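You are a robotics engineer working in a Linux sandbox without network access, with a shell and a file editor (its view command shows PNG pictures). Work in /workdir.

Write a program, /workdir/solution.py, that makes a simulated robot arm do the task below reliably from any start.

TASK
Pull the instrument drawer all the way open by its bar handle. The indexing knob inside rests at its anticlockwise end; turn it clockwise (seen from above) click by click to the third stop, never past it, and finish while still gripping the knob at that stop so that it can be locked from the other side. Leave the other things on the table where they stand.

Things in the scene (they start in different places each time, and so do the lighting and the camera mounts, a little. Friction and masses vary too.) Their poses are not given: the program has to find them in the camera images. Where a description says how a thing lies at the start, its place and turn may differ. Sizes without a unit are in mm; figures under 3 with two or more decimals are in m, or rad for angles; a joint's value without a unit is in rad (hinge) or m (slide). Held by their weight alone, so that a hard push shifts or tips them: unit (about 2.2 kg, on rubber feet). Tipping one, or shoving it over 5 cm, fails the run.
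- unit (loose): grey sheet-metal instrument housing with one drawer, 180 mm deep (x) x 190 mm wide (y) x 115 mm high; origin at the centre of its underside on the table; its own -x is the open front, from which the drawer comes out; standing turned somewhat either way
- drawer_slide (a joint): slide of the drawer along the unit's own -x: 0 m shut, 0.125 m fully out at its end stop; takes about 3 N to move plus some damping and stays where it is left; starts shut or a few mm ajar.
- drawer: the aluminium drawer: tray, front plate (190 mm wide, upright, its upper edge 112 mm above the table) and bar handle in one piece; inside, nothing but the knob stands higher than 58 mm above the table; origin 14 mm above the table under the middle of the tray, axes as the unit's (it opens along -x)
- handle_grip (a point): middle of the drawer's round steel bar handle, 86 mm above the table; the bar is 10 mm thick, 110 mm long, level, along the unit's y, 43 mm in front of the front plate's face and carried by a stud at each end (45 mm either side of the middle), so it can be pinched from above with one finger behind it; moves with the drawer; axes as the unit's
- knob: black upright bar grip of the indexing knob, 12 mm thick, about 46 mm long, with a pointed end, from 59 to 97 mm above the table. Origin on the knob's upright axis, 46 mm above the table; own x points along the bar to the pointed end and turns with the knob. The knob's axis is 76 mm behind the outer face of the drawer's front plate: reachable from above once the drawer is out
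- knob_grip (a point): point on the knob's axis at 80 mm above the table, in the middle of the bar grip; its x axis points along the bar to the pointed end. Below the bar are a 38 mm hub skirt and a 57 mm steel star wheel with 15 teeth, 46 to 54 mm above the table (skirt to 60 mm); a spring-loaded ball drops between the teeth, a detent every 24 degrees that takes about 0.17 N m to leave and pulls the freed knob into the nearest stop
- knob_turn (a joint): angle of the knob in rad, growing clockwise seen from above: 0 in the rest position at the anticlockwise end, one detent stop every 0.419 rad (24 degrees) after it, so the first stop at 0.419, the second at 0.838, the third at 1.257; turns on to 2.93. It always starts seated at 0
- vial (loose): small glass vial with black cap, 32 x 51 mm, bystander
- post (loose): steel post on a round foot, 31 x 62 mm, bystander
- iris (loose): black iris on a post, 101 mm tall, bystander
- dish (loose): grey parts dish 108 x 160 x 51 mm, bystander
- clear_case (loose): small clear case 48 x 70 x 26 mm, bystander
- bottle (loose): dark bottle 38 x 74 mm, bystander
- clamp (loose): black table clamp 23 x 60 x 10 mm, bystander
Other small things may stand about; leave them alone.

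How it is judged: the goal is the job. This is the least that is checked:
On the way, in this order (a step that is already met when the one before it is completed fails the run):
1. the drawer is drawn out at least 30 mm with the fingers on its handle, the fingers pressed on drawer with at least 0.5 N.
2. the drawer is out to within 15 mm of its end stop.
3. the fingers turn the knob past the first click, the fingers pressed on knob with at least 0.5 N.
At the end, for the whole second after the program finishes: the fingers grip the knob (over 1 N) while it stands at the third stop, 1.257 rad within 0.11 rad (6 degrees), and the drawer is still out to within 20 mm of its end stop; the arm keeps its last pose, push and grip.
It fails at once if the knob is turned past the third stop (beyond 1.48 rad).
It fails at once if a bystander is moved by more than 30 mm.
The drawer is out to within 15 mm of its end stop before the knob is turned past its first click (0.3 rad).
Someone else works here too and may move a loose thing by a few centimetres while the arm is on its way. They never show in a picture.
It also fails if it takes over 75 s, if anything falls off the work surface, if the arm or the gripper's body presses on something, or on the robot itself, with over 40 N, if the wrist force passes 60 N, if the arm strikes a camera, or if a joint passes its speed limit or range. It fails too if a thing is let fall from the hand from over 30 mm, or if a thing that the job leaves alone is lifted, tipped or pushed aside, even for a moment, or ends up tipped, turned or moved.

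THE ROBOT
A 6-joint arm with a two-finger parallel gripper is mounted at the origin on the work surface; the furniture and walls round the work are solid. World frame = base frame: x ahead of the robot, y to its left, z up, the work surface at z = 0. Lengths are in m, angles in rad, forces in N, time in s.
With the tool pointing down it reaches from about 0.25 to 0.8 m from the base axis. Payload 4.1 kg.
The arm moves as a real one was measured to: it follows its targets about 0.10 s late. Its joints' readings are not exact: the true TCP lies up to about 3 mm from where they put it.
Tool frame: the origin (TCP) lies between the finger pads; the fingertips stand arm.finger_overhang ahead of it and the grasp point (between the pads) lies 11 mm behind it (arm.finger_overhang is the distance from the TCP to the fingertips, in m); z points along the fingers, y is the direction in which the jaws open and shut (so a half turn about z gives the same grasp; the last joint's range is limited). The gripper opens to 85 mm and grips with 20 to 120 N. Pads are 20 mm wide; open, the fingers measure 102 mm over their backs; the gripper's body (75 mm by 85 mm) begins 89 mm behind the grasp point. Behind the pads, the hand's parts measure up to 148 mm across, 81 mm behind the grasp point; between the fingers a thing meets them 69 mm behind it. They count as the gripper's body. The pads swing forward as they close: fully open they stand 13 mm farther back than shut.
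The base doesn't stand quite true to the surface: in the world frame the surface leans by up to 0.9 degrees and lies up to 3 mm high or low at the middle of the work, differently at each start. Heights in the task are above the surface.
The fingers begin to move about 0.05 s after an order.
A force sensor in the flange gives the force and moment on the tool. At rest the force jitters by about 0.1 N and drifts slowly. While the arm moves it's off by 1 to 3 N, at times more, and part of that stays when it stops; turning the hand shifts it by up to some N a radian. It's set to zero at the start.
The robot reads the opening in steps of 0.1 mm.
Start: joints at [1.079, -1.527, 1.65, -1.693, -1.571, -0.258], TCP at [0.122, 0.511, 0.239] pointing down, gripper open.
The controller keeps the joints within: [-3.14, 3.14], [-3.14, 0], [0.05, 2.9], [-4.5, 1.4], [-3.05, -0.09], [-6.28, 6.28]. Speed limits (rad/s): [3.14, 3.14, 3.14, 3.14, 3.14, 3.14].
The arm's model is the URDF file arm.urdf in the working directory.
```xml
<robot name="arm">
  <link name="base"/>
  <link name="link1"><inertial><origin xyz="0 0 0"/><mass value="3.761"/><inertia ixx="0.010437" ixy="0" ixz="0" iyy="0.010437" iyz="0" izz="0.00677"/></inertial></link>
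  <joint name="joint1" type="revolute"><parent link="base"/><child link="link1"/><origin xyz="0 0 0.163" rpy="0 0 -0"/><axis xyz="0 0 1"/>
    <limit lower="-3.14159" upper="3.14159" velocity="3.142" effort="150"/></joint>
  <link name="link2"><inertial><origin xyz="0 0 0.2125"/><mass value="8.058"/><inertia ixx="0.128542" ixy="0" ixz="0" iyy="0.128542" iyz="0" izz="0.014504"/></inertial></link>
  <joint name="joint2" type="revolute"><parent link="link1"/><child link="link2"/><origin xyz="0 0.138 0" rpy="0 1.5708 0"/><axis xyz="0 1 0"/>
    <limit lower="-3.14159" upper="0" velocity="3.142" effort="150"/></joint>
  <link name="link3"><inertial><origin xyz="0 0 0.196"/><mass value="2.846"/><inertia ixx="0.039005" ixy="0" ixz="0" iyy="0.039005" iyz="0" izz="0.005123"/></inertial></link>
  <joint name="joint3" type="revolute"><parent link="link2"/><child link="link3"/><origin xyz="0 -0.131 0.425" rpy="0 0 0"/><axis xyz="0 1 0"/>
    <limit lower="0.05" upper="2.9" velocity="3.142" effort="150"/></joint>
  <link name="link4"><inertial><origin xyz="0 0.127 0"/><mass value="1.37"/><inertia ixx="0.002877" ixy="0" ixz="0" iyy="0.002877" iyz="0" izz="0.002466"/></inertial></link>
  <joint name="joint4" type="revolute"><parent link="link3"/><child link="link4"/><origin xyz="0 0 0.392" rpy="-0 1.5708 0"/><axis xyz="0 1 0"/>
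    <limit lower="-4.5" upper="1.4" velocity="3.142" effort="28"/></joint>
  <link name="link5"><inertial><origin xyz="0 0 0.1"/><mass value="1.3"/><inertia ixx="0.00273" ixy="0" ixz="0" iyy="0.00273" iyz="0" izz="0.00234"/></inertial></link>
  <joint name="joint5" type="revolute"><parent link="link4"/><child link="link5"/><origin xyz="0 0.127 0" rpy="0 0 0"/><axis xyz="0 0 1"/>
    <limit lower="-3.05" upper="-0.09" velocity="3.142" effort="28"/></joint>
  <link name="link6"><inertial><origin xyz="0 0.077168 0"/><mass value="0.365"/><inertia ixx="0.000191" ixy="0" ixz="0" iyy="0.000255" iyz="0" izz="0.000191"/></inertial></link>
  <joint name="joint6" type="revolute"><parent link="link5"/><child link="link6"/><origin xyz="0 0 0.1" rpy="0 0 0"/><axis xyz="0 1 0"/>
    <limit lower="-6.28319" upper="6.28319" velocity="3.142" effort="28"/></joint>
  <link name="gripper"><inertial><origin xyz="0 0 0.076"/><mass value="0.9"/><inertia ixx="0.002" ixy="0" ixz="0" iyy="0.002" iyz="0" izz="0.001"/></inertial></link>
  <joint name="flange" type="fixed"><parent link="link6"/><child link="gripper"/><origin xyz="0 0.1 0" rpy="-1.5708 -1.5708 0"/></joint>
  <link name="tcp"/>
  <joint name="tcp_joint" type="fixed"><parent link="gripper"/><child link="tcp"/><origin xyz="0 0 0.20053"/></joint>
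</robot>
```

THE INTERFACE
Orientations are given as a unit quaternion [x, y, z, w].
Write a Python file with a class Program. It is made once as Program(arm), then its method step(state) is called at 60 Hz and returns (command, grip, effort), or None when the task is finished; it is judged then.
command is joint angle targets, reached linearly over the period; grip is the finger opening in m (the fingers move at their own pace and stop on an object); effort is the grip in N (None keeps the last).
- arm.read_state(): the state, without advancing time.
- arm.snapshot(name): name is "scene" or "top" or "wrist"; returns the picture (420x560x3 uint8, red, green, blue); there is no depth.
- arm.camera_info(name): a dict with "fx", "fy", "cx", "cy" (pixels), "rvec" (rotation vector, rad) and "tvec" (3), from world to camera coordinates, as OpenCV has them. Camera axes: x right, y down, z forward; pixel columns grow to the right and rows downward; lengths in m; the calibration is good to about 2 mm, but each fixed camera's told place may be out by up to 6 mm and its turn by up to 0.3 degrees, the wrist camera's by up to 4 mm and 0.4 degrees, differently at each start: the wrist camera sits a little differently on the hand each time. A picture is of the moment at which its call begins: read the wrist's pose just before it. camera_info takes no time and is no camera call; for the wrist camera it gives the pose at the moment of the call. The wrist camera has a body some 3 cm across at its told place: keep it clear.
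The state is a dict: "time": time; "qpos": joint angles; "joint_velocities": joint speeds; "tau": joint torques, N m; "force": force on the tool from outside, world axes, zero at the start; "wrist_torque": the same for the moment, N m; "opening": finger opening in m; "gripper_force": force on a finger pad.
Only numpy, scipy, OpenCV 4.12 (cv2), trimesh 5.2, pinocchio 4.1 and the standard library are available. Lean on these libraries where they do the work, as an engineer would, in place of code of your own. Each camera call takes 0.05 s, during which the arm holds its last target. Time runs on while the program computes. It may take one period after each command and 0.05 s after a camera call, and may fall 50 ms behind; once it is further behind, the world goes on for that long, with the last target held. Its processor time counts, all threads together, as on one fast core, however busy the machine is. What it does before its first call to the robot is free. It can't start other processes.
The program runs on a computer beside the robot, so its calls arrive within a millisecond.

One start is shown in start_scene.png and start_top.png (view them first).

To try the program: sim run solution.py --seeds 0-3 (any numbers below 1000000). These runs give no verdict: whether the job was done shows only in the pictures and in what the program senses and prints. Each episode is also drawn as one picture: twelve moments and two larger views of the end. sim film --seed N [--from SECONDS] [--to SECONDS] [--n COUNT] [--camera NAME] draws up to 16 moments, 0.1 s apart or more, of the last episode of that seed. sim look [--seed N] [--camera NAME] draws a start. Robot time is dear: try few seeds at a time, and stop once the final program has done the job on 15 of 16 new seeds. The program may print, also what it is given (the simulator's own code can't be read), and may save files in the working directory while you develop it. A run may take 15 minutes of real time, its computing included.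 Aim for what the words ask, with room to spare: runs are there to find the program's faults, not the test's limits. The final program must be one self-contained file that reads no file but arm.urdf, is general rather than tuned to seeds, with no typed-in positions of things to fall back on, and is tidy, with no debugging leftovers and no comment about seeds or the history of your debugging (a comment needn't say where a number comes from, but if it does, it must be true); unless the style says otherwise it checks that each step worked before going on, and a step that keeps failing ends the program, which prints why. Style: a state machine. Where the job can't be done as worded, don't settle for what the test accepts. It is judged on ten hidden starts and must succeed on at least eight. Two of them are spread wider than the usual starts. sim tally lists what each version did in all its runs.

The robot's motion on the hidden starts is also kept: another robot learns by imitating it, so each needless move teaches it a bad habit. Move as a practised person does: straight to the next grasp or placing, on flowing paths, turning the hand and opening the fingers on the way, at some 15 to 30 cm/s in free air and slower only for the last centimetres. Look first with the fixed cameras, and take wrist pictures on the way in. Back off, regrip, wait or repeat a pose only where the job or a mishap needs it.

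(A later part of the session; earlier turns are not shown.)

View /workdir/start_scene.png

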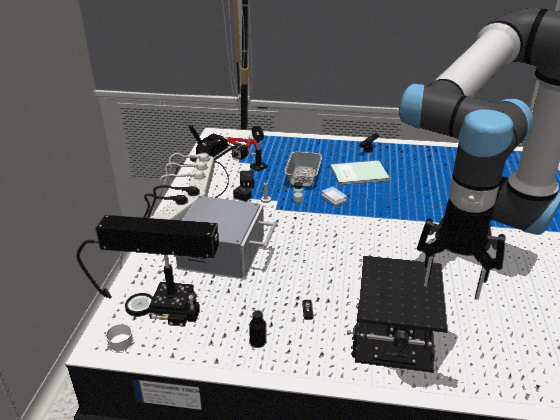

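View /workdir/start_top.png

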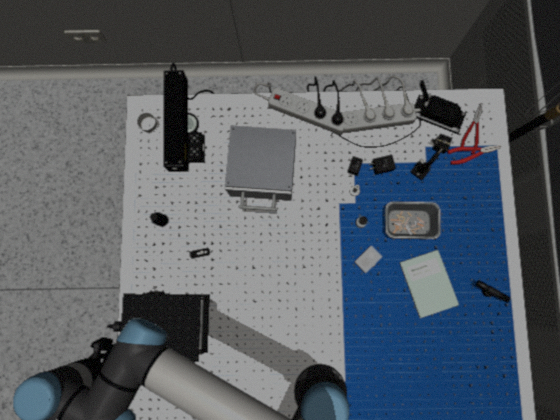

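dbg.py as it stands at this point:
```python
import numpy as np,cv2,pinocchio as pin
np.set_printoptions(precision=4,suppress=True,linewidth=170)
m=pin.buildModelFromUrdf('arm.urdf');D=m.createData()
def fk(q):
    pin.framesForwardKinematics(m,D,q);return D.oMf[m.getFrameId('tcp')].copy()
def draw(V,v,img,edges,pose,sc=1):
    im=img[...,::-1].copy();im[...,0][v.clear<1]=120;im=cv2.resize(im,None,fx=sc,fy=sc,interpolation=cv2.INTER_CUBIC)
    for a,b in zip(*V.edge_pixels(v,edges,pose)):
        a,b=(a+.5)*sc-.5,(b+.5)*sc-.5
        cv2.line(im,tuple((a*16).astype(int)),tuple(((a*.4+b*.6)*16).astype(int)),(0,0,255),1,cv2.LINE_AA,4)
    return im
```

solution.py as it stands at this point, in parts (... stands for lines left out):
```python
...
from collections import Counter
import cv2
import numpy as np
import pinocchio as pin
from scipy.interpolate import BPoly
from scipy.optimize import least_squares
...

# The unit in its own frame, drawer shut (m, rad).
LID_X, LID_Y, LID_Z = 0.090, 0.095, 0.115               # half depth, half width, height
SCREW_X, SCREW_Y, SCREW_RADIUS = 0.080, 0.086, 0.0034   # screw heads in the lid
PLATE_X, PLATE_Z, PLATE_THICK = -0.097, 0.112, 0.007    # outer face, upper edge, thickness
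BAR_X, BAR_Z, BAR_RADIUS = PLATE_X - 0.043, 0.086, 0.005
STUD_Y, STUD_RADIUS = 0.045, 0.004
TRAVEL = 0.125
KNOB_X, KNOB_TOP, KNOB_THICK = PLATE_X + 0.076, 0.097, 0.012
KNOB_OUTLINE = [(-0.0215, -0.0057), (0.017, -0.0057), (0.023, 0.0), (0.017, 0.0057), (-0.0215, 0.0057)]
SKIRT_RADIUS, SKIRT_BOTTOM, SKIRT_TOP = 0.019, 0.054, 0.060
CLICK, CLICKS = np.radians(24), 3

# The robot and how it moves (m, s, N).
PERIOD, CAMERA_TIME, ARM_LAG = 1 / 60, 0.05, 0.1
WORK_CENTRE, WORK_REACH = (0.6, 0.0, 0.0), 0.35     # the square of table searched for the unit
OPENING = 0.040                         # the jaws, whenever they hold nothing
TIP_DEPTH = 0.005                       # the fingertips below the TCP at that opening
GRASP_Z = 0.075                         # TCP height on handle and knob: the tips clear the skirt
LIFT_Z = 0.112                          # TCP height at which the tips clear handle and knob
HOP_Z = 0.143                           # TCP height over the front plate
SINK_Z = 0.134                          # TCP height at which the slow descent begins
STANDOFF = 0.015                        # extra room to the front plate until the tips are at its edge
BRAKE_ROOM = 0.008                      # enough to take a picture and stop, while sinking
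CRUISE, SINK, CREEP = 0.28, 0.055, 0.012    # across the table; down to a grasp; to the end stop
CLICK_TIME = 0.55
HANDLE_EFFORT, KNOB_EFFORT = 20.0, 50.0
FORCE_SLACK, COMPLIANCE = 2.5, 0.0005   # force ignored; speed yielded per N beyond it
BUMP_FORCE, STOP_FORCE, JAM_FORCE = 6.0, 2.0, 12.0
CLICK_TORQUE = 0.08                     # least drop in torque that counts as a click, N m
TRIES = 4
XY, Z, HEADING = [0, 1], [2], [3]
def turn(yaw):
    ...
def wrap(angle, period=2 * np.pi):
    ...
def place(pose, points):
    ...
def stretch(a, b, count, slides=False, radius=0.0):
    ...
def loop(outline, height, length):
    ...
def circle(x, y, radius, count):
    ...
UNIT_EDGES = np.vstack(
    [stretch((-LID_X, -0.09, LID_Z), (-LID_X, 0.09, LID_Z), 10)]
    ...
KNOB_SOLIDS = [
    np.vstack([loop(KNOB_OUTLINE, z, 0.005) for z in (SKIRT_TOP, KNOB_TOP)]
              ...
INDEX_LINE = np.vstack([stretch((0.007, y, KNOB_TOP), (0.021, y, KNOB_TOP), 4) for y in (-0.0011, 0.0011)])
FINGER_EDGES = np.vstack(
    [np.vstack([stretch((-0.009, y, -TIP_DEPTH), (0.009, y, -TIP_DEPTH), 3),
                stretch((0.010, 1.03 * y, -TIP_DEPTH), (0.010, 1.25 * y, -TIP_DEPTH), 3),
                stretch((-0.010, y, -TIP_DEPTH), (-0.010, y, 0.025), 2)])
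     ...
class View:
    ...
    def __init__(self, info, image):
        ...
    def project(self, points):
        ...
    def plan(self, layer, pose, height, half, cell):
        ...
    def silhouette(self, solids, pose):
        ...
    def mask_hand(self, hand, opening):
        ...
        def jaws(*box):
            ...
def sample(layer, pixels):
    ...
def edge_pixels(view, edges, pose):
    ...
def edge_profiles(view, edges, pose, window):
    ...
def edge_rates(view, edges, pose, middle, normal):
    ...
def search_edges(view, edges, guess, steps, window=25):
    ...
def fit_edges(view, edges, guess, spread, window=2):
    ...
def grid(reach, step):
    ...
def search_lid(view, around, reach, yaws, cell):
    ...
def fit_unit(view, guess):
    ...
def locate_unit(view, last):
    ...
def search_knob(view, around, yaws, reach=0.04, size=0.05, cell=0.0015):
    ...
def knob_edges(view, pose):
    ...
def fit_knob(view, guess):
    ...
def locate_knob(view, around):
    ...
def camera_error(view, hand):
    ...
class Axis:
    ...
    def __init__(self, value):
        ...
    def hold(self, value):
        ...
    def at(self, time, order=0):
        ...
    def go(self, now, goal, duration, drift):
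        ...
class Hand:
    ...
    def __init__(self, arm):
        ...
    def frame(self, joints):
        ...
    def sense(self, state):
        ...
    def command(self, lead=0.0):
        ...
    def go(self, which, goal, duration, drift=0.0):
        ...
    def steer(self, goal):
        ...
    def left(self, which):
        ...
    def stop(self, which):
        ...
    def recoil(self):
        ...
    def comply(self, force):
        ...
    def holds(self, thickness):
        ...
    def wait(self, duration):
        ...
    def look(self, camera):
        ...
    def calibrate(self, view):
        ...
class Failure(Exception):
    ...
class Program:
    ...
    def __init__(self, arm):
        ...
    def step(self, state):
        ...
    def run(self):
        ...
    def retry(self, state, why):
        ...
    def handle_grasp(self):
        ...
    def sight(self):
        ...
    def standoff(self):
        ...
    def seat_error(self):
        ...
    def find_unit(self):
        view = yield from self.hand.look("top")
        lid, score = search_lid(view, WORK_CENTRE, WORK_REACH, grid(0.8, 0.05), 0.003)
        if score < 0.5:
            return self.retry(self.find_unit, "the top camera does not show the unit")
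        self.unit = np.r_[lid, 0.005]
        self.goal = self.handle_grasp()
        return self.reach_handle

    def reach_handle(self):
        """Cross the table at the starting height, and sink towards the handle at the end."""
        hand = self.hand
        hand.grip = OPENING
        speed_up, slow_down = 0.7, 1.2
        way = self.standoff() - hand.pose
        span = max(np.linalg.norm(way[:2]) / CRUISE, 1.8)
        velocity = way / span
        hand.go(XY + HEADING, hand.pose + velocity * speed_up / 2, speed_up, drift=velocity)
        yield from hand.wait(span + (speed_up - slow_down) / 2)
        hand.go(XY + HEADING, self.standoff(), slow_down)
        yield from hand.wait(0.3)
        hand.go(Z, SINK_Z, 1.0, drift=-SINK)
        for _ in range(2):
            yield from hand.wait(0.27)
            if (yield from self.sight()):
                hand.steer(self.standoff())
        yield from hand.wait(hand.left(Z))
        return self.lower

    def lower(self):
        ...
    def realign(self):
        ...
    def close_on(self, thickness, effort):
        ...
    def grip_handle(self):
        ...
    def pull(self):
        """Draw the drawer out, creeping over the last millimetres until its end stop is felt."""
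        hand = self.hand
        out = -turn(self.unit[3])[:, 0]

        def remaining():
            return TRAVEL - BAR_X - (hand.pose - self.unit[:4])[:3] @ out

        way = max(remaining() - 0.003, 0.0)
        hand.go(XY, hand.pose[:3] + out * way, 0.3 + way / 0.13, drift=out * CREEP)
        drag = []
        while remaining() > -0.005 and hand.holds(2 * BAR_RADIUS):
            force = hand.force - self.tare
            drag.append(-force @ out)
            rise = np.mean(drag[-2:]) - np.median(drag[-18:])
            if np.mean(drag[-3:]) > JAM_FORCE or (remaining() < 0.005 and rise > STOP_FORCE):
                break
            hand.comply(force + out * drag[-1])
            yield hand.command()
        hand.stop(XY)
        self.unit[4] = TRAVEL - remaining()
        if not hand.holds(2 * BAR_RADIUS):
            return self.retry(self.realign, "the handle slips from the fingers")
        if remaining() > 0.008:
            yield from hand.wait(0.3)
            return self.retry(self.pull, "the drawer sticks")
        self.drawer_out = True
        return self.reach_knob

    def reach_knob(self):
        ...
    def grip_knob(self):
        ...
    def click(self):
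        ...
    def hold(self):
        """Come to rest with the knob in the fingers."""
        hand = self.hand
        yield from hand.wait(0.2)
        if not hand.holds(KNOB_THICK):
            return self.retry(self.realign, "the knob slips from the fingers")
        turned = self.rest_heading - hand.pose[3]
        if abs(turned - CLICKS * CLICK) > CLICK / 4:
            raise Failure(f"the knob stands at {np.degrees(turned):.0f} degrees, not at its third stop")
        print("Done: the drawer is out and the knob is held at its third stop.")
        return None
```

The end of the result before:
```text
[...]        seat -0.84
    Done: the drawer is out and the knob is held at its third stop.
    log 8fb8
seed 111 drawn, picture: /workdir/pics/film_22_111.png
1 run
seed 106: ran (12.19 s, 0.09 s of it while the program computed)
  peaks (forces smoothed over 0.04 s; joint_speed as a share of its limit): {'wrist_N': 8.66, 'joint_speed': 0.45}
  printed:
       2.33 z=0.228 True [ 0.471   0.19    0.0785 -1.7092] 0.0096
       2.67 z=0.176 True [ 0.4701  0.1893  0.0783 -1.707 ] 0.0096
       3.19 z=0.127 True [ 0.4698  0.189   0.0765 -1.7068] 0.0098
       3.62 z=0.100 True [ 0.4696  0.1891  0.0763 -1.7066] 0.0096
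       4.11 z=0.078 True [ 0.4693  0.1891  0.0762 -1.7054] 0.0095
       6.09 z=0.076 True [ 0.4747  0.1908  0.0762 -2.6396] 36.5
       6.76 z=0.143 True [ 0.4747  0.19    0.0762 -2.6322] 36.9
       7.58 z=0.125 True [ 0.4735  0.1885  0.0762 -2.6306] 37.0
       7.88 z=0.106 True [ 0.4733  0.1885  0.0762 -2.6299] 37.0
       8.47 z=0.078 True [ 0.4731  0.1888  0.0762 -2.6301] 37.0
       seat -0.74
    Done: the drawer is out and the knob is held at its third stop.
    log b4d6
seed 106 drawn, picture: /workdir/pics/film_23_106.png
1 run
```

```bash
cd /workdir; cat > t10.py <<'E'
import pickle,time,sys,glob,solution as V
from dbg import *
def hp(st):
    h=fk(st['qpos']);return np.r_[h.translation,np.arctan2(h.rotation[1,0],h.rotation[0,0])]
for f in sys.argv[1:] or sorted(glob.glob('data/r_*')):
    S,tr,va=pickle.load(open(f,'rb'));u=va['unit']
    if 'rest_heading' not in va: continue
    E=[V.camera_error(V.View(*S[i][2:]),hp(S[i][1])) for i in (1,2,3)];e=np.median([x for x in E if x is not None],0);o=[]
    for s in S[-5:]:
        v=V.View(*s[2:]);h=hp(s[1]);v.eye-=V.turn(h[3])@e;v.mask_hand(h,s[1]['opening'])
        p,sh=V.fit_unit(v,u)
        o.append('%.1f(%.2f) d%4.1f,%4.1f'%(p[4]*1e3,sh,*((p-u)[:3]@V.turn(u[3])*1e3)[:2]))
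    kd=np.degrees(V.wrap(h[3]+np.pi-p[3]))
    print(f[7:11],'%.1f'%(u[4]*1e3),' | '.join(o),'end dir %.1f'%kd)
E
python3 t10.py
```

```text
1a32 124.3 116.6(0.96) d-6.9, 0.8 | 123.4(0.93) d 0.7, 0.8 | 122.8(0.88) d 0.1, 1.2 | 121.7(0.80) d-1.0, 1.0 | 123.1(0.94) d 0.1, 0.4 end dir -36.2
4778 124.5 118.8(0.96) d-4.8,-0.4 | 122.9(0.88) d-0.6, 0.5 | 123.0(0.86) d-0.7, 0.3 | 122.7(0.85) d-0.9, 0.1 | 118.9(0.66) d-4.8,-0.6 end dir -35.6
505b 125.7 120.9(0.83) d-3.7, 0.5 | 122.2(0.94) d-2.1, 0.7 | 122.0(0.82) d-2.6, 0.7 | 121.9(0.70) d-2.9, 0.6 | 120.3(0.81) d-4.5, 0.7 end dir -35.8
59bc 125.7 125.7(0.98) d 1.1, 0.4 | 123.4(0.90) d-0.3,-0.0 | 122.9(0.82) d-0.8, 0.1 | 122.6(0.73) d-1.1, 0.1 | 120.4(0.93) d-3.3,-1.8 end dir -36.2
67ab 124.0 119.4(0.92) d-4.2, 1.1 | 125.7(0.88) d 2.2,-0.4 | 127.0(0.79) d 2.9,-0.7 | 128.8(0.83) d 4.5,-1.1 | 126.7(0.44) d 2.7,-8.3 end dir -34.1
7585 124.6 125.9(0.77) d 2.1,-0.2 | 123.3(0.88) d 0.4,-0.7 | 123.8(0.86) d 0.4,-0.8 | 123.9(0.92) d 0.7,-1.1 | 124.1(0.88) d 0.6,-1.7 end dir -35.8
7604 125.1 124.6(0.88) d-0.3, 1.7 | 124.5(0.90) d 0.2, 0.1 | 123.8(0.81) d-0.6, 0.2 | 124.1(0.90) d-0.5,-0.1 | 127.4(0.79) d 2.8, 1.2 end dir -36.1
8fb8 125.9 123.2(0.81) d-2.2, 0.9 | 125.3(0.89) d-0.0,-0.9 | 125.4(0.75) d 0.0,-1.0 | 124.7(0.95) d-0.6,-0.7 | 122.5(0.71) d-2.8,-0.3 end dir -36.0
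b4d6 125.2 122.6(0.81) d-2.1, 0.6 | 125.3(0.86) d 0.6,-0.4 | 125.7(0.79) d 0.8,-0.5 | 126.0(0.90) d 1.0,-0.5 | 125.0(0.79) d 0.0, 0.7 end dir -35.9
c095 125.9 124.0(0.80) d-0.6, 2.1 | 122.8(0.84) d-1.1, 0.6 | 122.6(0.84) d-1.5, 0.8 | 121.8(0.85) d-2.4, 0.6 | 118.8(0.56) d-5.9,-1.2 end dir -36.1
dc49 125.0 123.3(0.96) d-0.8,-0.4 | 123.5(0.79) d-0.3, 0.4 | 122.6(0.67) d-1.5, 1.0 | 122.5(0.80) d-1.6, 0.3 | 124.0(0.74) d-0.3, 0.9 end dir -36.0
e8a0 126.2 123.3(0.98) d-1.8,-1.8 | 121.3(0.80) d-3.0, 0.7 | 122.1(0.74) d-2.7, 0.7 | 121.2(0.71) d-3.3, 0.7 | 124.8(0.84) d 0.5, 0.6 end dir -36.0
```

```bash
cd /workdir; cat > t11.py <<'E'
import pickle,time,sys,glob,solution as V
from dbg import *
def hp(st):
    h=fk(st['qpos']);return np.r_[h.translation,np.arctan2(h.rotation[1,0],h.rotation[0,0])]
for f in sys.argv[1:] or sorted(glob.glob('data/r_*')):
    S,tr,va=pickle.load(open(f,'rb'));u=va['unit']
    if 'rest_heading' not in va: continue
    E=[V.camera_error(V.View(*S[i][2:]),hp(S[i][1])) for i in (1,2,3)];e=np.median([x for x in E if x is not None],0);o=[]
    for s in S[-5:-2]:
        v=V.View(*s[2:]);h=hp(s[1]);v.eye-=V.turn(h[3])@e;v.mask_hand(h,s[1]['opening'])
        p,sh=V.search_lid(v,u,.05,[u[3]],.002)
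        o.append('(%.2f) d%5.1f,%5.1f'%(sh,*((p-u[:4])[:3]@V.turn(u[3])*1e3)[:2]))
    print(f[7:11],' | '.join(o))
E
python3 t11.py
```

```text
1a32 (0.33) d  0.0,-24.0 | (0.52) d  2.0,  0.0 | (0.35) d  2.0,  2.0
4778 (0.51) d-30.0,-50.0 | (0.63) d  2.0,  4.0 | (0.36) d -0.0,  4.0
505b (0.42) d -0.0, 14.0 | (0.74) d -0.0,  4.0 | (0.49) d -0.0,  4.0
59bc (0.50) d-32.0,-50.0 | (0.41) d  2.0,  0.0 | (0.38) d -4.0,  2.0
67ab (0.41) d  0.0,  4.0 | (0.65) d  2.0, -0.0 | (0.37) d  4.0,  2.0
7585 (0.40) d-30.0,-50.0 | (0.32) d  2.0, -0.0 | (0.21) d -2.0, 12.0
7604 (0.35) d -0.0,-22.0 | (0.64) d  2.0,  4.0 | (0.39) d  0.0,  4.0
8fb8 (0.29) d -2.0,-10.0 | (0.40) d -2.0,  2.0 | (0.43) d -4.0,  2.0
b4d6 (0.40) d-28.0,-48.0 | (0.20) d 50.0,  2.0 | (0.21) d  8.0,  0.0
c095 (0.34) d  0.0,-20.0 | (0.61) d  0.0,  0.0 | (0.47) d -4.0,  2.0
dc49 (0.46) d  0.0,-14.0 | (0.81) d  0.0,  4.0 | (0.53) d -2.0,  4.0
e8a0 (0.42) d-32.0,-50.0 | (0.46) d  6.0,  4.0 | (0.33) d  6.0,  4.0
```

```bash
cd /workdir; python3 - <<'E'
s=open('solution.py').read()
def rep(a,b):
    global s
    assert s.count(a)==1,a
    s=s.replace(a,b)
rep('''                hand.steer(self.standoff())
''','''                hand.steer(self.standoff())
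                hand.go(Z, self.unit[2] + SINK_Z, hand.left(Z), drift=-SINK)
''')
rep('''        drag = []
        while remaining() > -0.005 and hand.holds(2 * BAR_RADIUS):
''','''        drag, stopped = [], False
        while remaining() > -0.008 and hand.holds(2 * BAR_RADIUS):
''')
rep('''            if np.mean(drag[-3:]) > JAM_FORCE or (remaining() < 0.005 and rise > STOP_FORCE):
                break
''','''            stopped = np.mean(drag[-3:]) > JAM_FORCE or (remaining() < 0.005 and rise > STOP_FORCE)
            if stopped:
                break
''')
rep('''        self.drawer_out = True
''','''        if not stopped:
            print("The handle has come more than the full travel, but no end stop was felt.")
        self.drawer_out = True
''')
rep('''        print("Done: the drawer is out and the knob is held at its third stop.")''','''        print(f"Done: drawer pulled to {1000 * self.unit[4]:.0f} mm, knob held at its third stop "
              f"({np.degrees(turned):.0f} degrees).")''')
rep("TRIES = 4\n","TRIES = 4                               # of any one step\n")
rep('''        speed_up, slow_down = 0.7, 1.2
''','''        speed_up, slow_down = 0.7, 1.2      # s
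''')
rep("self.unit = np.r_[lid, 0.005]","self.unit = np.r_[lid, AJAR]")
rep("TRAVEL = 0.125\n","TRAVEL, AJAR = 0.125, 0.005                             # full slide; first guess of the slide\n")
open('solution.py','w').write(s)
E
awk 'length>112' solution.py; sim run solution.py --seeds 200-207
```

```text
    hulls = [cv2.convexHull(view.project(place(pose, solid[:, :3])).astype(np.float32)) for solid in KNOB_SOLIDS]
seed 200: ran (12.24 s, 0.11 s of it while the program computed)
  peaks (forces smoothed over 0.04 s; joint_speed as a share of its limit): {'wrist_N': 8.23, 'joint_speed': 0.57}
  printed:
    Done: drawer pulled to 125 mm, knob held at its third stop (72 degrees).
seed 201: ran (12.27 s, 0.1 s of it while the program computed)
  peaks (forces smoothed over 0.04 s; joint_speed as a share of its limit): {'wrist_N': 7.0, 'joint_speed': 0.44}
  printed:
    Done: drawer pulled to 125 mm, knob held at its third stop (72 degrees).
seed 202: ran (12.18 s, 0.12 s of it while the program computed)
  peaks (forces smoothed over 0.04 s; joint_speed as a share of its limit): {'wrist_N': 7.46, 'joint_speed': 0.45}
  printed:
    Done: drawer pulled to 124 mm, knob held at its third stop (72 degrees).
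seed 203: ran (13.37 s, 0.11 s of it while the program computed)
  peaks (forces smoothed over 0.04 s; joint_speed as a share of its limit): {'wrist_N': 8.08, 'joint_speed': 0.46}; upsets: ['unit was moved 23 mm at 3.4 s']
  printed:
    3.7 s: the handle is not where it was; trying again.
    Done: drawer pulled to 126 mm, knob held at its third stop (72 degrees).
seed 204: ran (12.27 s, 0.16 s of it while the program computed)
  peaks (forces smoothed over 0.04 s; joint_speed as a share of its limit): {'wrist_N': 8.24, 'joint_speed': 0.48}
  printed:
    Done: drawer pulled to 125 mm, knob held at its third stop (72 degrees).
seed 205: ran (12.86 s, 0.16 s of it while the program computed)
  peaks (forces smoothed over 0.04 s; joint_speed as a share of its limit): {'wrist_N': 6.98, 'joint_speed': 0.49}; upsets: ['unit was moved 21 mm at 2.9 s']
  printed:
    3.4 s: the handle is not where it was; trying again.
    Done: drawer pulled to 124 mm, knob held at its third stop (72 degrees).
seed 206: ran (13.25 s, 0.07 s of it while the program computed)
  peaks (forces smoothed over 0.04 s; joint_speed as a share of its limit): {'wrist_N': 8.01, 'joint_speed': 0.49}; upsets: ['unit was moved 22 mm at 3.4 s']
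  printed:
    3.6 s: the handle is not where it was; trying again.
    Done: drawer pulled to 126 mm, knob held at its third stop (72 degrees).
seed 207: ran (12.27 s, 0.11 s of it while the program computed)
  peaks (forces smoothed over 0.04 s; joint_speed as a share of its limit): {'wrist_N': 7.55, 'joint_speed': 0.46}; upsets: ['unit was moved 16 mm at 2.4 s']
  printed:
    Done: drawer pulled to 126 mm, knob held at its third stop (72 degrees).
seed 200 drawn, picture: /workdir/pics/film_31_200.png
seed 201 drawn, picture: /workdir/pics/film_31_201.png
seed 202 drawn, picture: /workdir/pics/film_31_202.png
seed 203 drawn, picture: /workdir/pics/film_31_203.png
seed 204 drawn, picture: /workdir/pics/film_31_204.png
seed 205 drawn, picture: /workdir/pics/film_31_205.png
seed 206 drawn, picture: /workdir/pics/film_31_206.png
seed 207 drawn, picture: /workdir/pics/film_31_207.png
8 run
```

```bash
cd /workdir; sim run solution.py --seeds 208-215; python3 - <<'E'
import cv2,glob,numpy as np
for name,rg in (('m.png',range(200,208)),('m2.png',range(208,216))):
    ims=[cv2.resize(cv2.imread(glob.glob(f'pics/film_*_{s}.png')[-1])[675:],None,fx=.8,fy=.8,interpolation=cv2.INTER_AREA) for s in rg]
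    cv2.imwrite(name,np.vstack([np.hstack(ims[i:i+2]) for i in range(0,8,2)]))
E
```

View /workdir/m.png

View /workdir/m2.png

```text
seed 208: ran (12.41 s, 0.11 s of it while the program computed)
  peaks (forces smoothed over 0.04 s; joint_speed as a share of its limit): {'wrist_N': 8.03, 'joint_speed': 0.55}
  printed:
    Done: drawer pulled to 126 mm, knob held at its third stop (72 degrees).
seed 209: ran (12.34 s, 0.11 s of it while the program computed)
  peaks (forces smoothed over 0.04 s; joint_speed as a share of its limit): {'wrist_N': 6.8, 'joint_speed': 0.45}
  printed:
    Done: drawer pulled to 126 mm, knob held at its third stop (72 degrees).
seed 210: ran (15.36 s, 0.11 s of it while the program computed)
  peaks (forces smoothed over 0.04 s; joint_speed as a share of its limit): {'wrist_N': 6.89, 'joint_speed': 0.58}; upsets: ['unit was moved 23 mm at 2.8 s']
  printed:
    3.3 s: the wrist camera does not show the handle; trying again.
    3.3 s: the wrist camera has lost sight of the unit; trying again.
    4.0 s: the wrist camera has lost sight of the unit; trying again.
    Done: drawer pulled to 126 mm, knob held at its third stop (72 degrees).
seed 211: ran (12.91 s, 0.11 s of it while the program computed)
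  peaks (forces smoothed over 0.04 s; joint_speed as a share of its limit): {'wrist_N': 8.22, 'joint_speed': 0.57}; upsets: ['unit was moved 22 mm at 3.0 s']
  printed:
    3.3 s: the handle is not where it was; trying again.
    Done: drawer pulled to 124 mm, knob held at its third stop (72 degrees).
seed 212: ran (12.44 s, 0.11 s of it while the program computed)
  peaks (forces smoothed over 0.04 s; joint_speed as a share of its limit): {'wrist_N': 7.12, 'joint_speed': 0.56}
  printed:
    Done: drawer pulled to 126 mm, knob held at its third stop (72 degrees).
seed 213: ran (12.25 s, 0.12 s of it while the program computed)
  peaks (forces smoothed over 0.04 s; joint_speed as a share of its limit): {'wrist_N': 7.55, 'joint_speed': 0.42}
  printed:
    Done: drawer pulled to 125 mm, knob held at its third stop (72 degrees).
seed 214: ran (12.86 s, 0.11 s of it while the program computed)
  peaks (forces smoothed over 0.04 s; joint_speed as a share of its limit): {'wrist_N': 8.46, 'joint_speed': 0.56}; upsets: ['unit was moved 24 mm at 2.7 s']
  printed:
    3.3 s: the handle is not where it was; trying again.
    Done: drawer pulled to 124 mm, knob held at its third stop (72 degrees).
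seed 215: ran (12.76 s, 0.11 s of it while the program computed)
  peaks (forces smoothed over 0.04 s; joint_speed as a share of its limit): {'wrist_N': 7.56, 'joint_speed': 0.55}; upsets: ['unit was moved 25 mm at 2.9 s']
  printed:
    Done: drawer pulled to 127 mm, knob held at its third stop (72 degrees).
seed 208 drawn, picture: /workdir/pics/film_39_208.png
seed 209 drawn, picture: /workdir/pics/film_39_209.png
seed 210 drawn, picture: /workdir/pics/film_39_210.png
seed 211 drawn, picture: /workdir/pics/film_39_211.png
seed 212 drawn, picture: /workdir/pics/film_39_212.png
seed 213 drawn, picture: /workdir/pics/film_39_213.png
seed 214 drawn, picture: /workdir/pics/film_39_214.png
seed 215 drawn, picture: /workdir/pics/film_39_215.png
8 run
```

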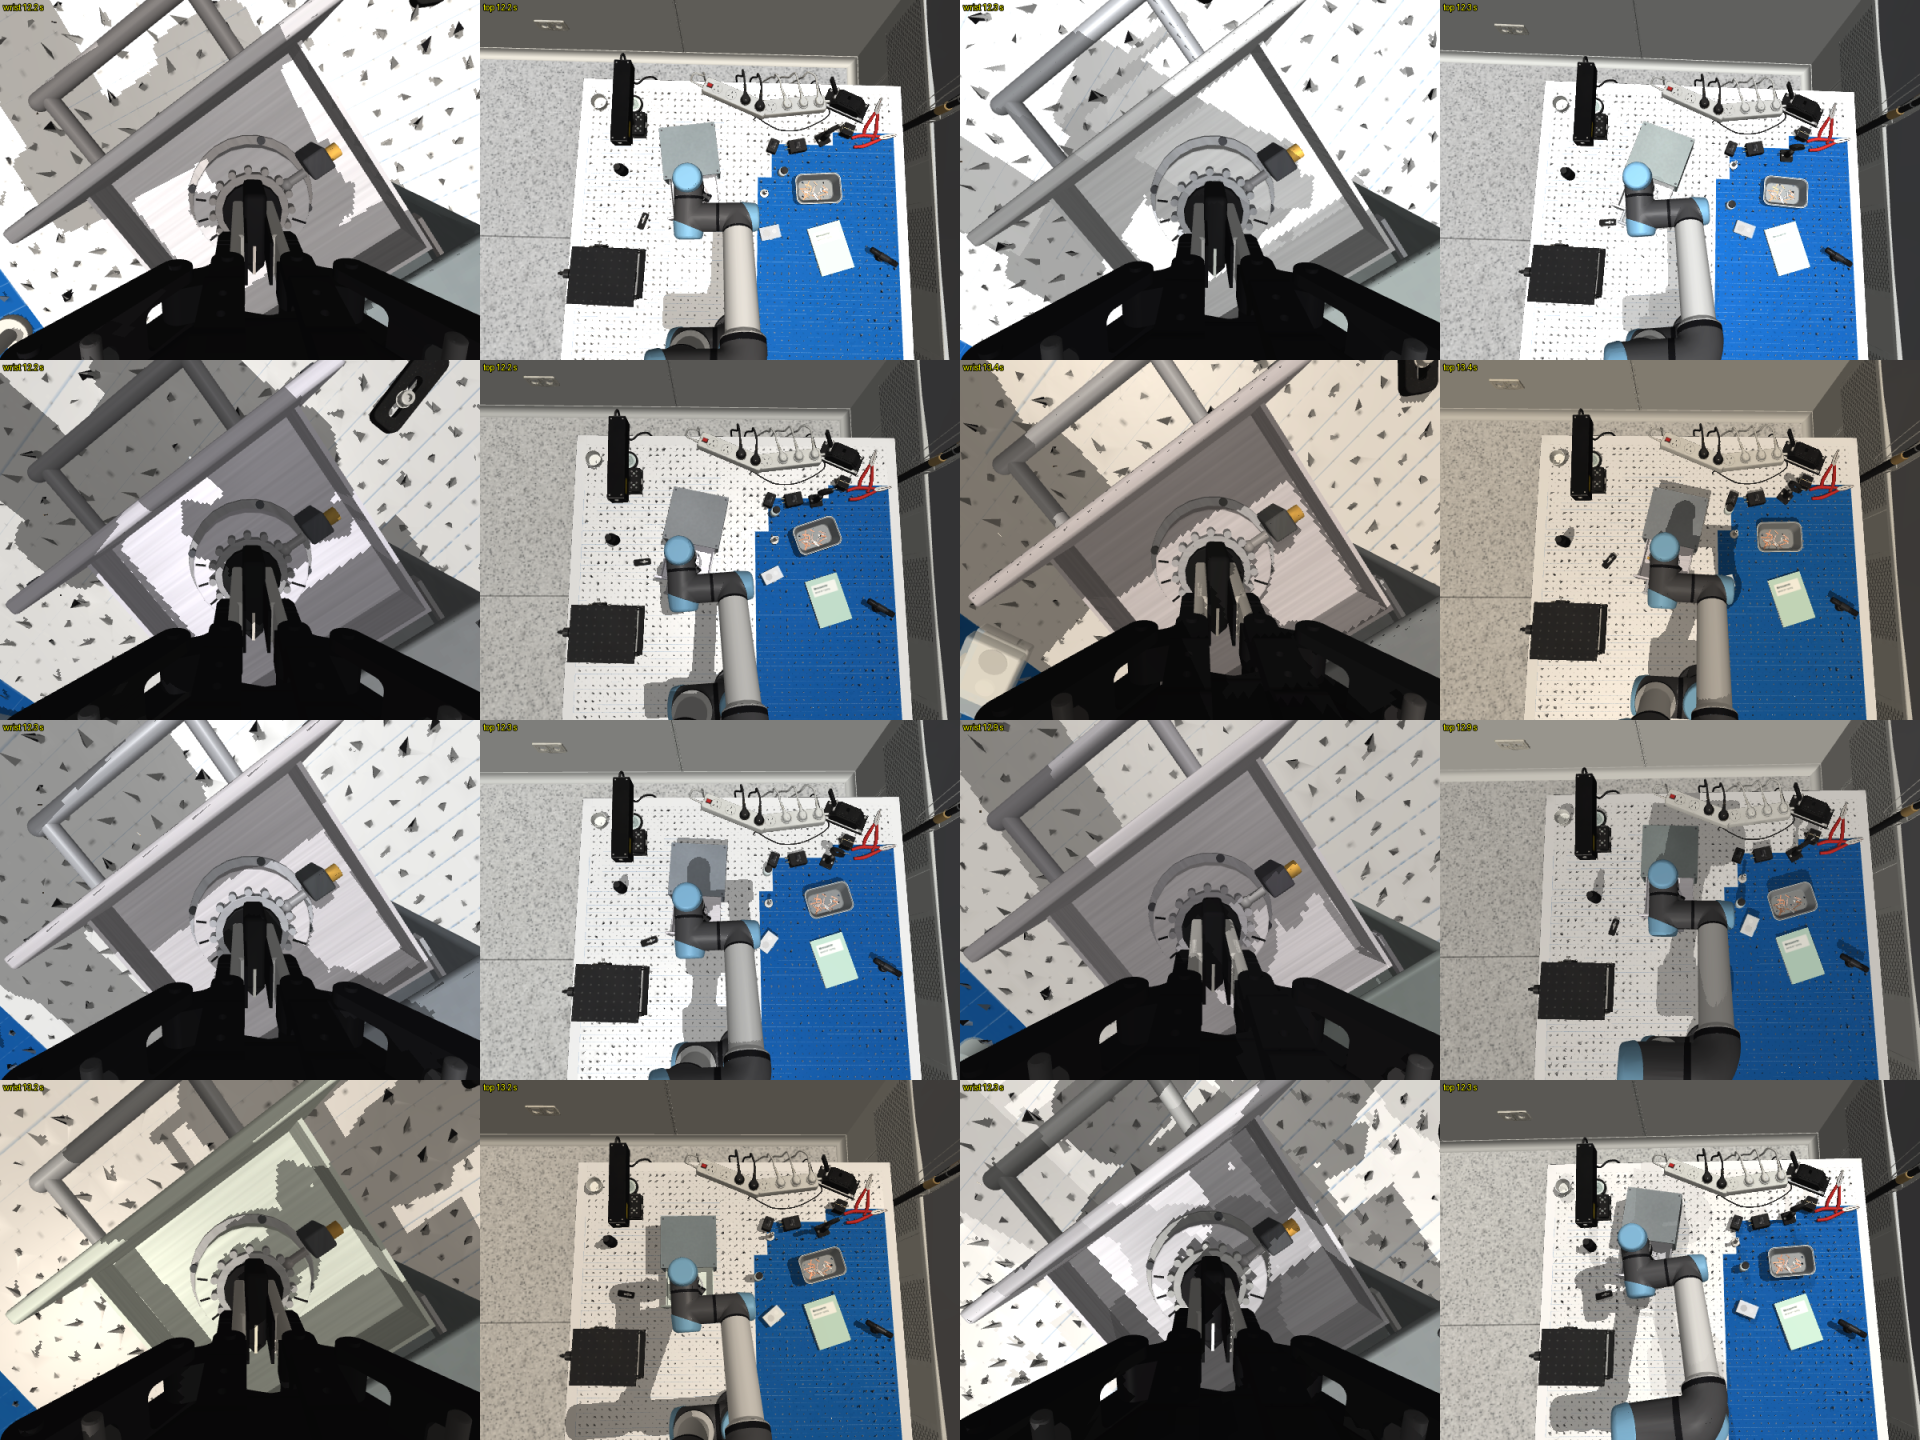

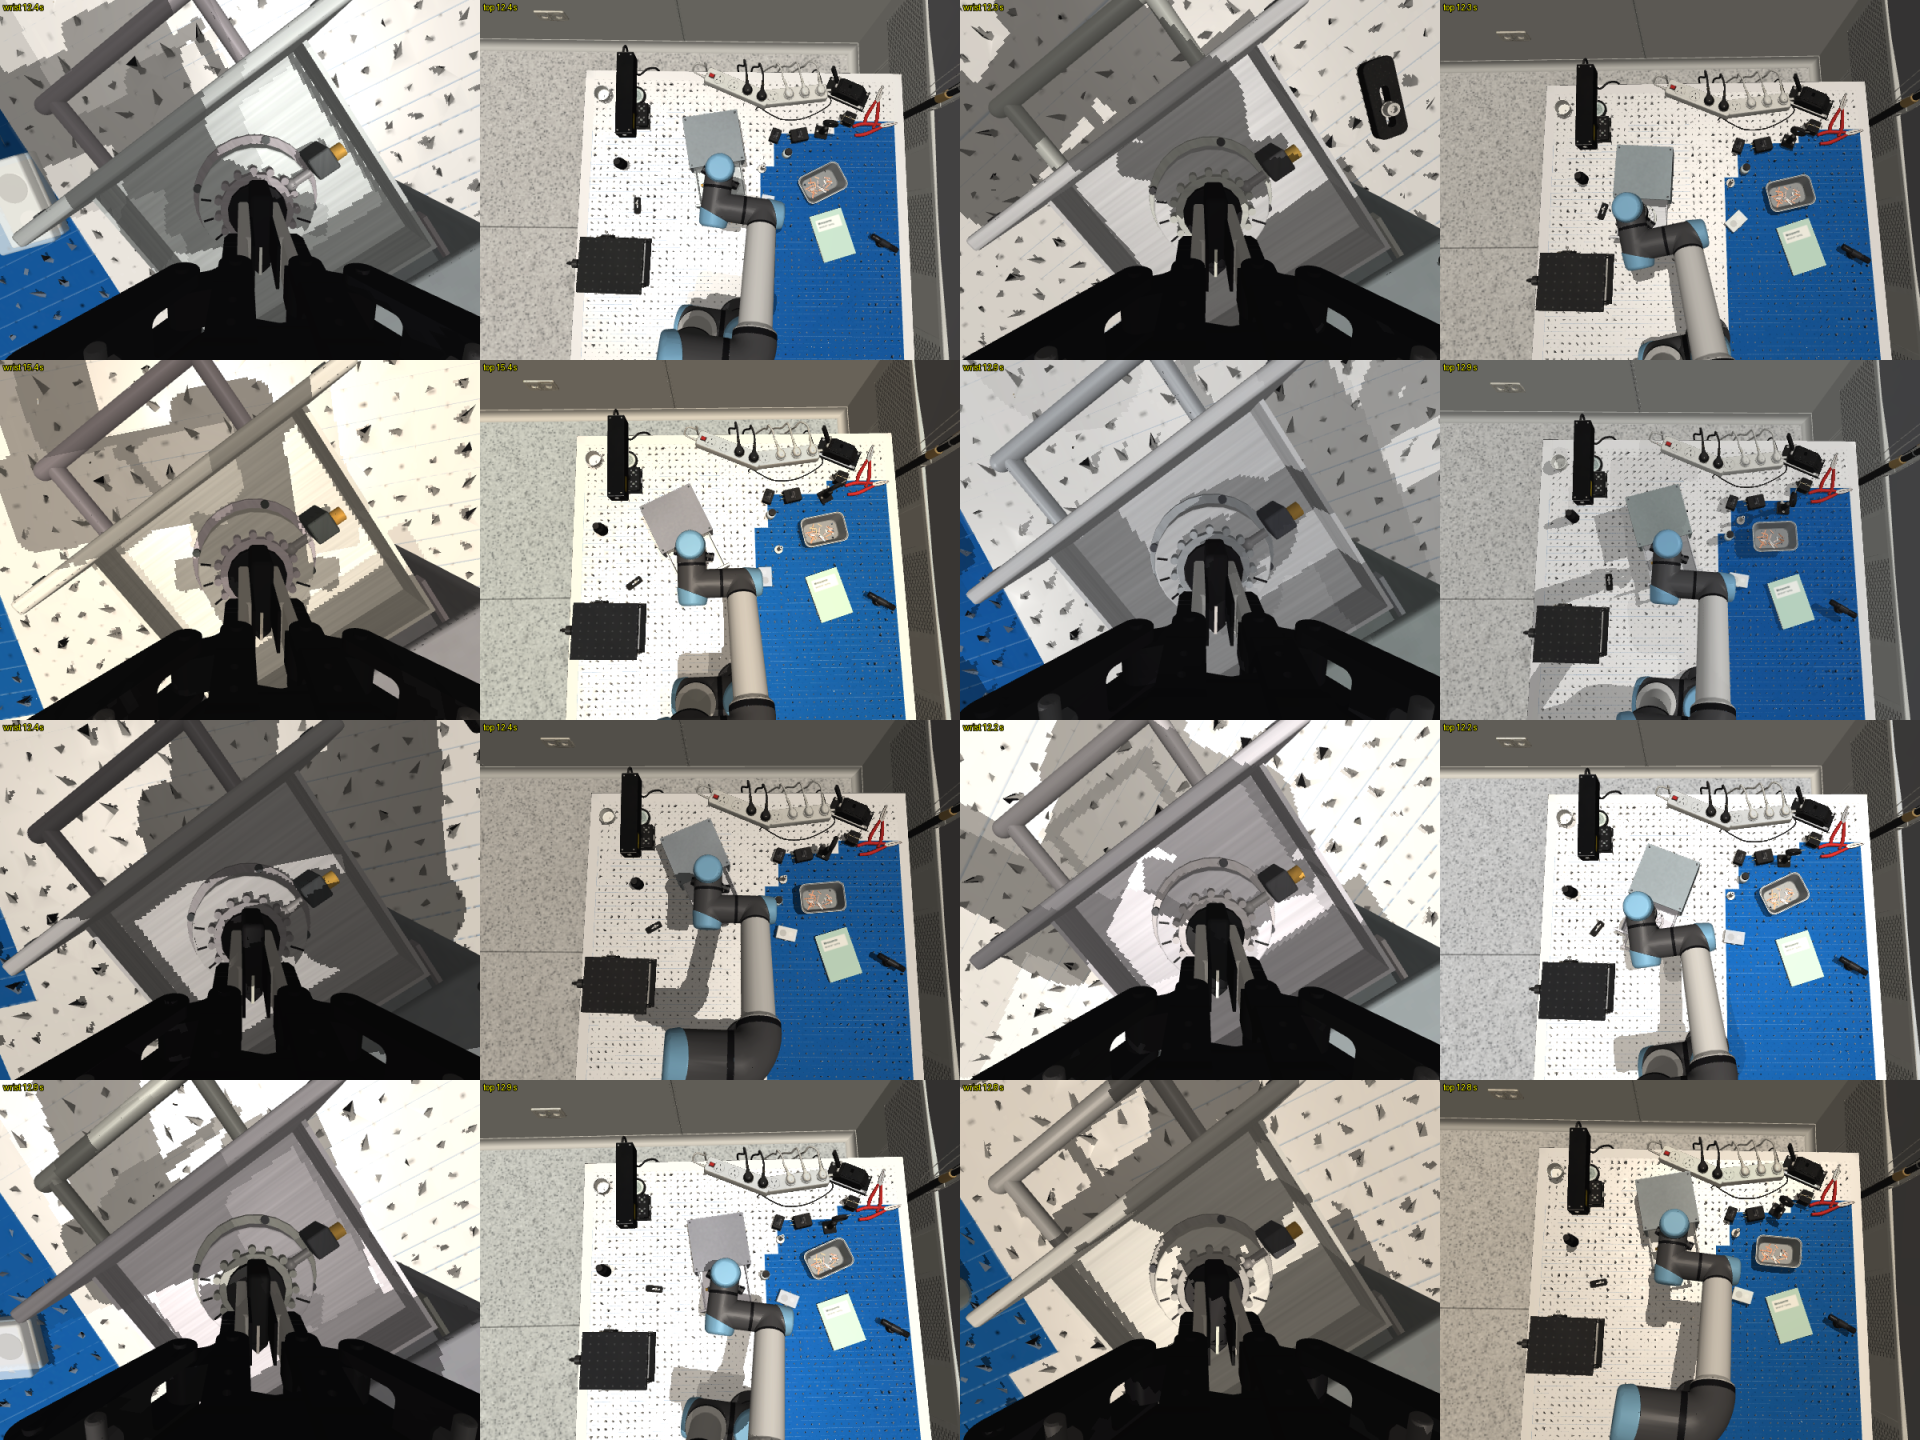

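```bash
cd /workdir; sim film --seed 210 --from 2.6 --to 5.0 --n 9 --camera wrist; sim tally; cp $(ls -t pics/part_*210.png | head -1) m.png; grep -niE "seed|debug|pickle|open\(" solution.py; wc -l solution.py
```

View /workdir/m.png

```text
picture: /workdir/pics/part_2_210.png
version 1, probe0.py: 2 runs, on seeds 1-2; peak wrist force 0 N, highest fall 0 mm, largest shift of a thing to be left alone 0 mm
version 2, probe1.py: 3 runs, on seeds 2-4; peak wrist force 6 N, highest fall 0 mm, largest shift of a thing to be left alone 0 mm
version 3, probe2.py: 3 runs, on seeds 2-4; peak wrist force 10 N, highest fall 0 mm, largest shift of a thing to be left alone 0 mm
version 4, dev.py: 3 runs, on seeds 1-3; peak wrist force 8 N, highest fall 0 mm, largest shift of a thing to be left alone 0 mm
version 5, dev.py: 5 runs, on seeds 5-9; peak wrist force 62 N, highest fall 0 mm, largest shift of a thing to be left alone 0 mm
version 6, dev.py: 4 runs, on seeds 8-11; peak wrist force 8 N, highest fall 0 mm, largest shift of a thing to be left alone 0 mm
version 7, dev.py: 3 runs, on seeds 9,106,111; peak wrist force 9 N, highest fall 0 mm, largest shift of a thing to be left alone 0 mm
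version 8, solution.py as it stands: 16 runs, on seeds 200-215; peak wrist force 8 N, highest fall 0 mm, largest shift of a thing to be left alone 0 mm
715 solution.py
```

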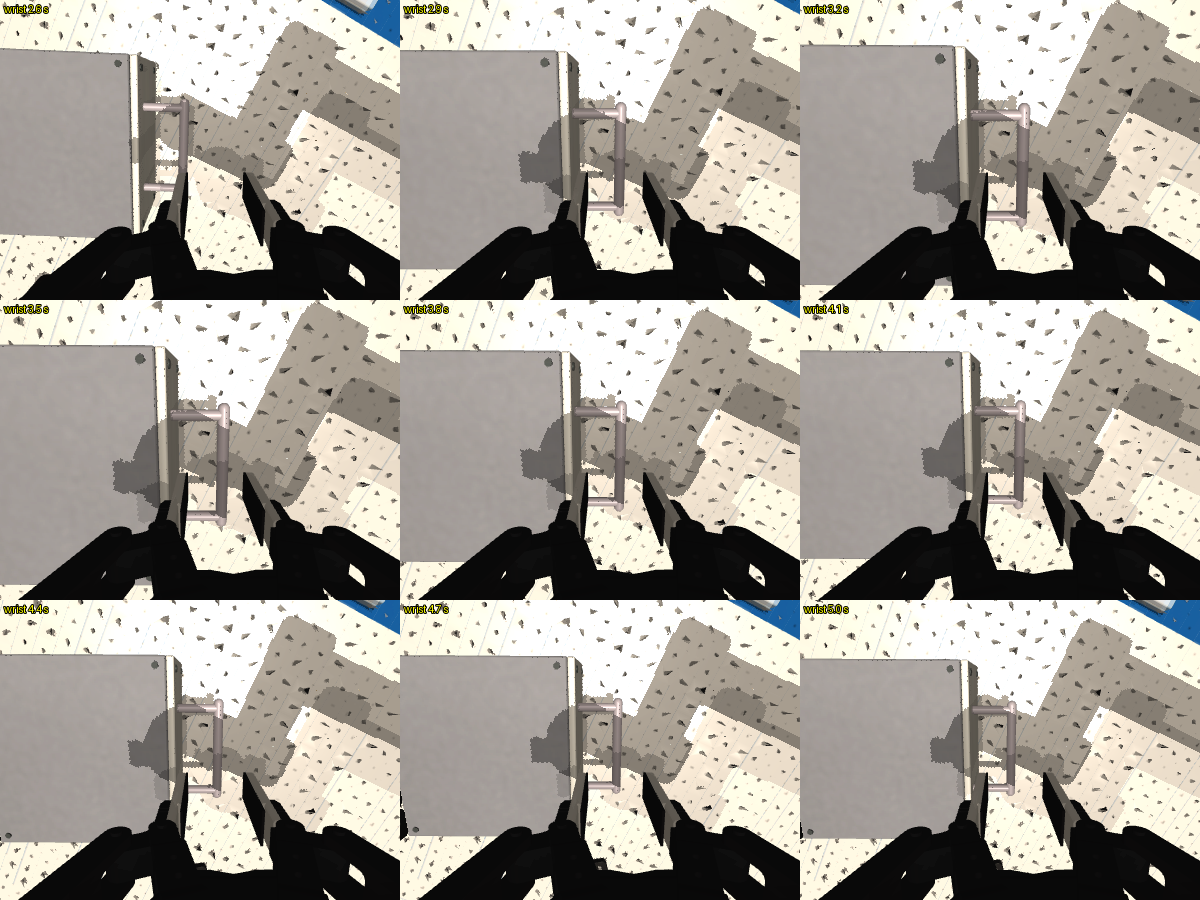

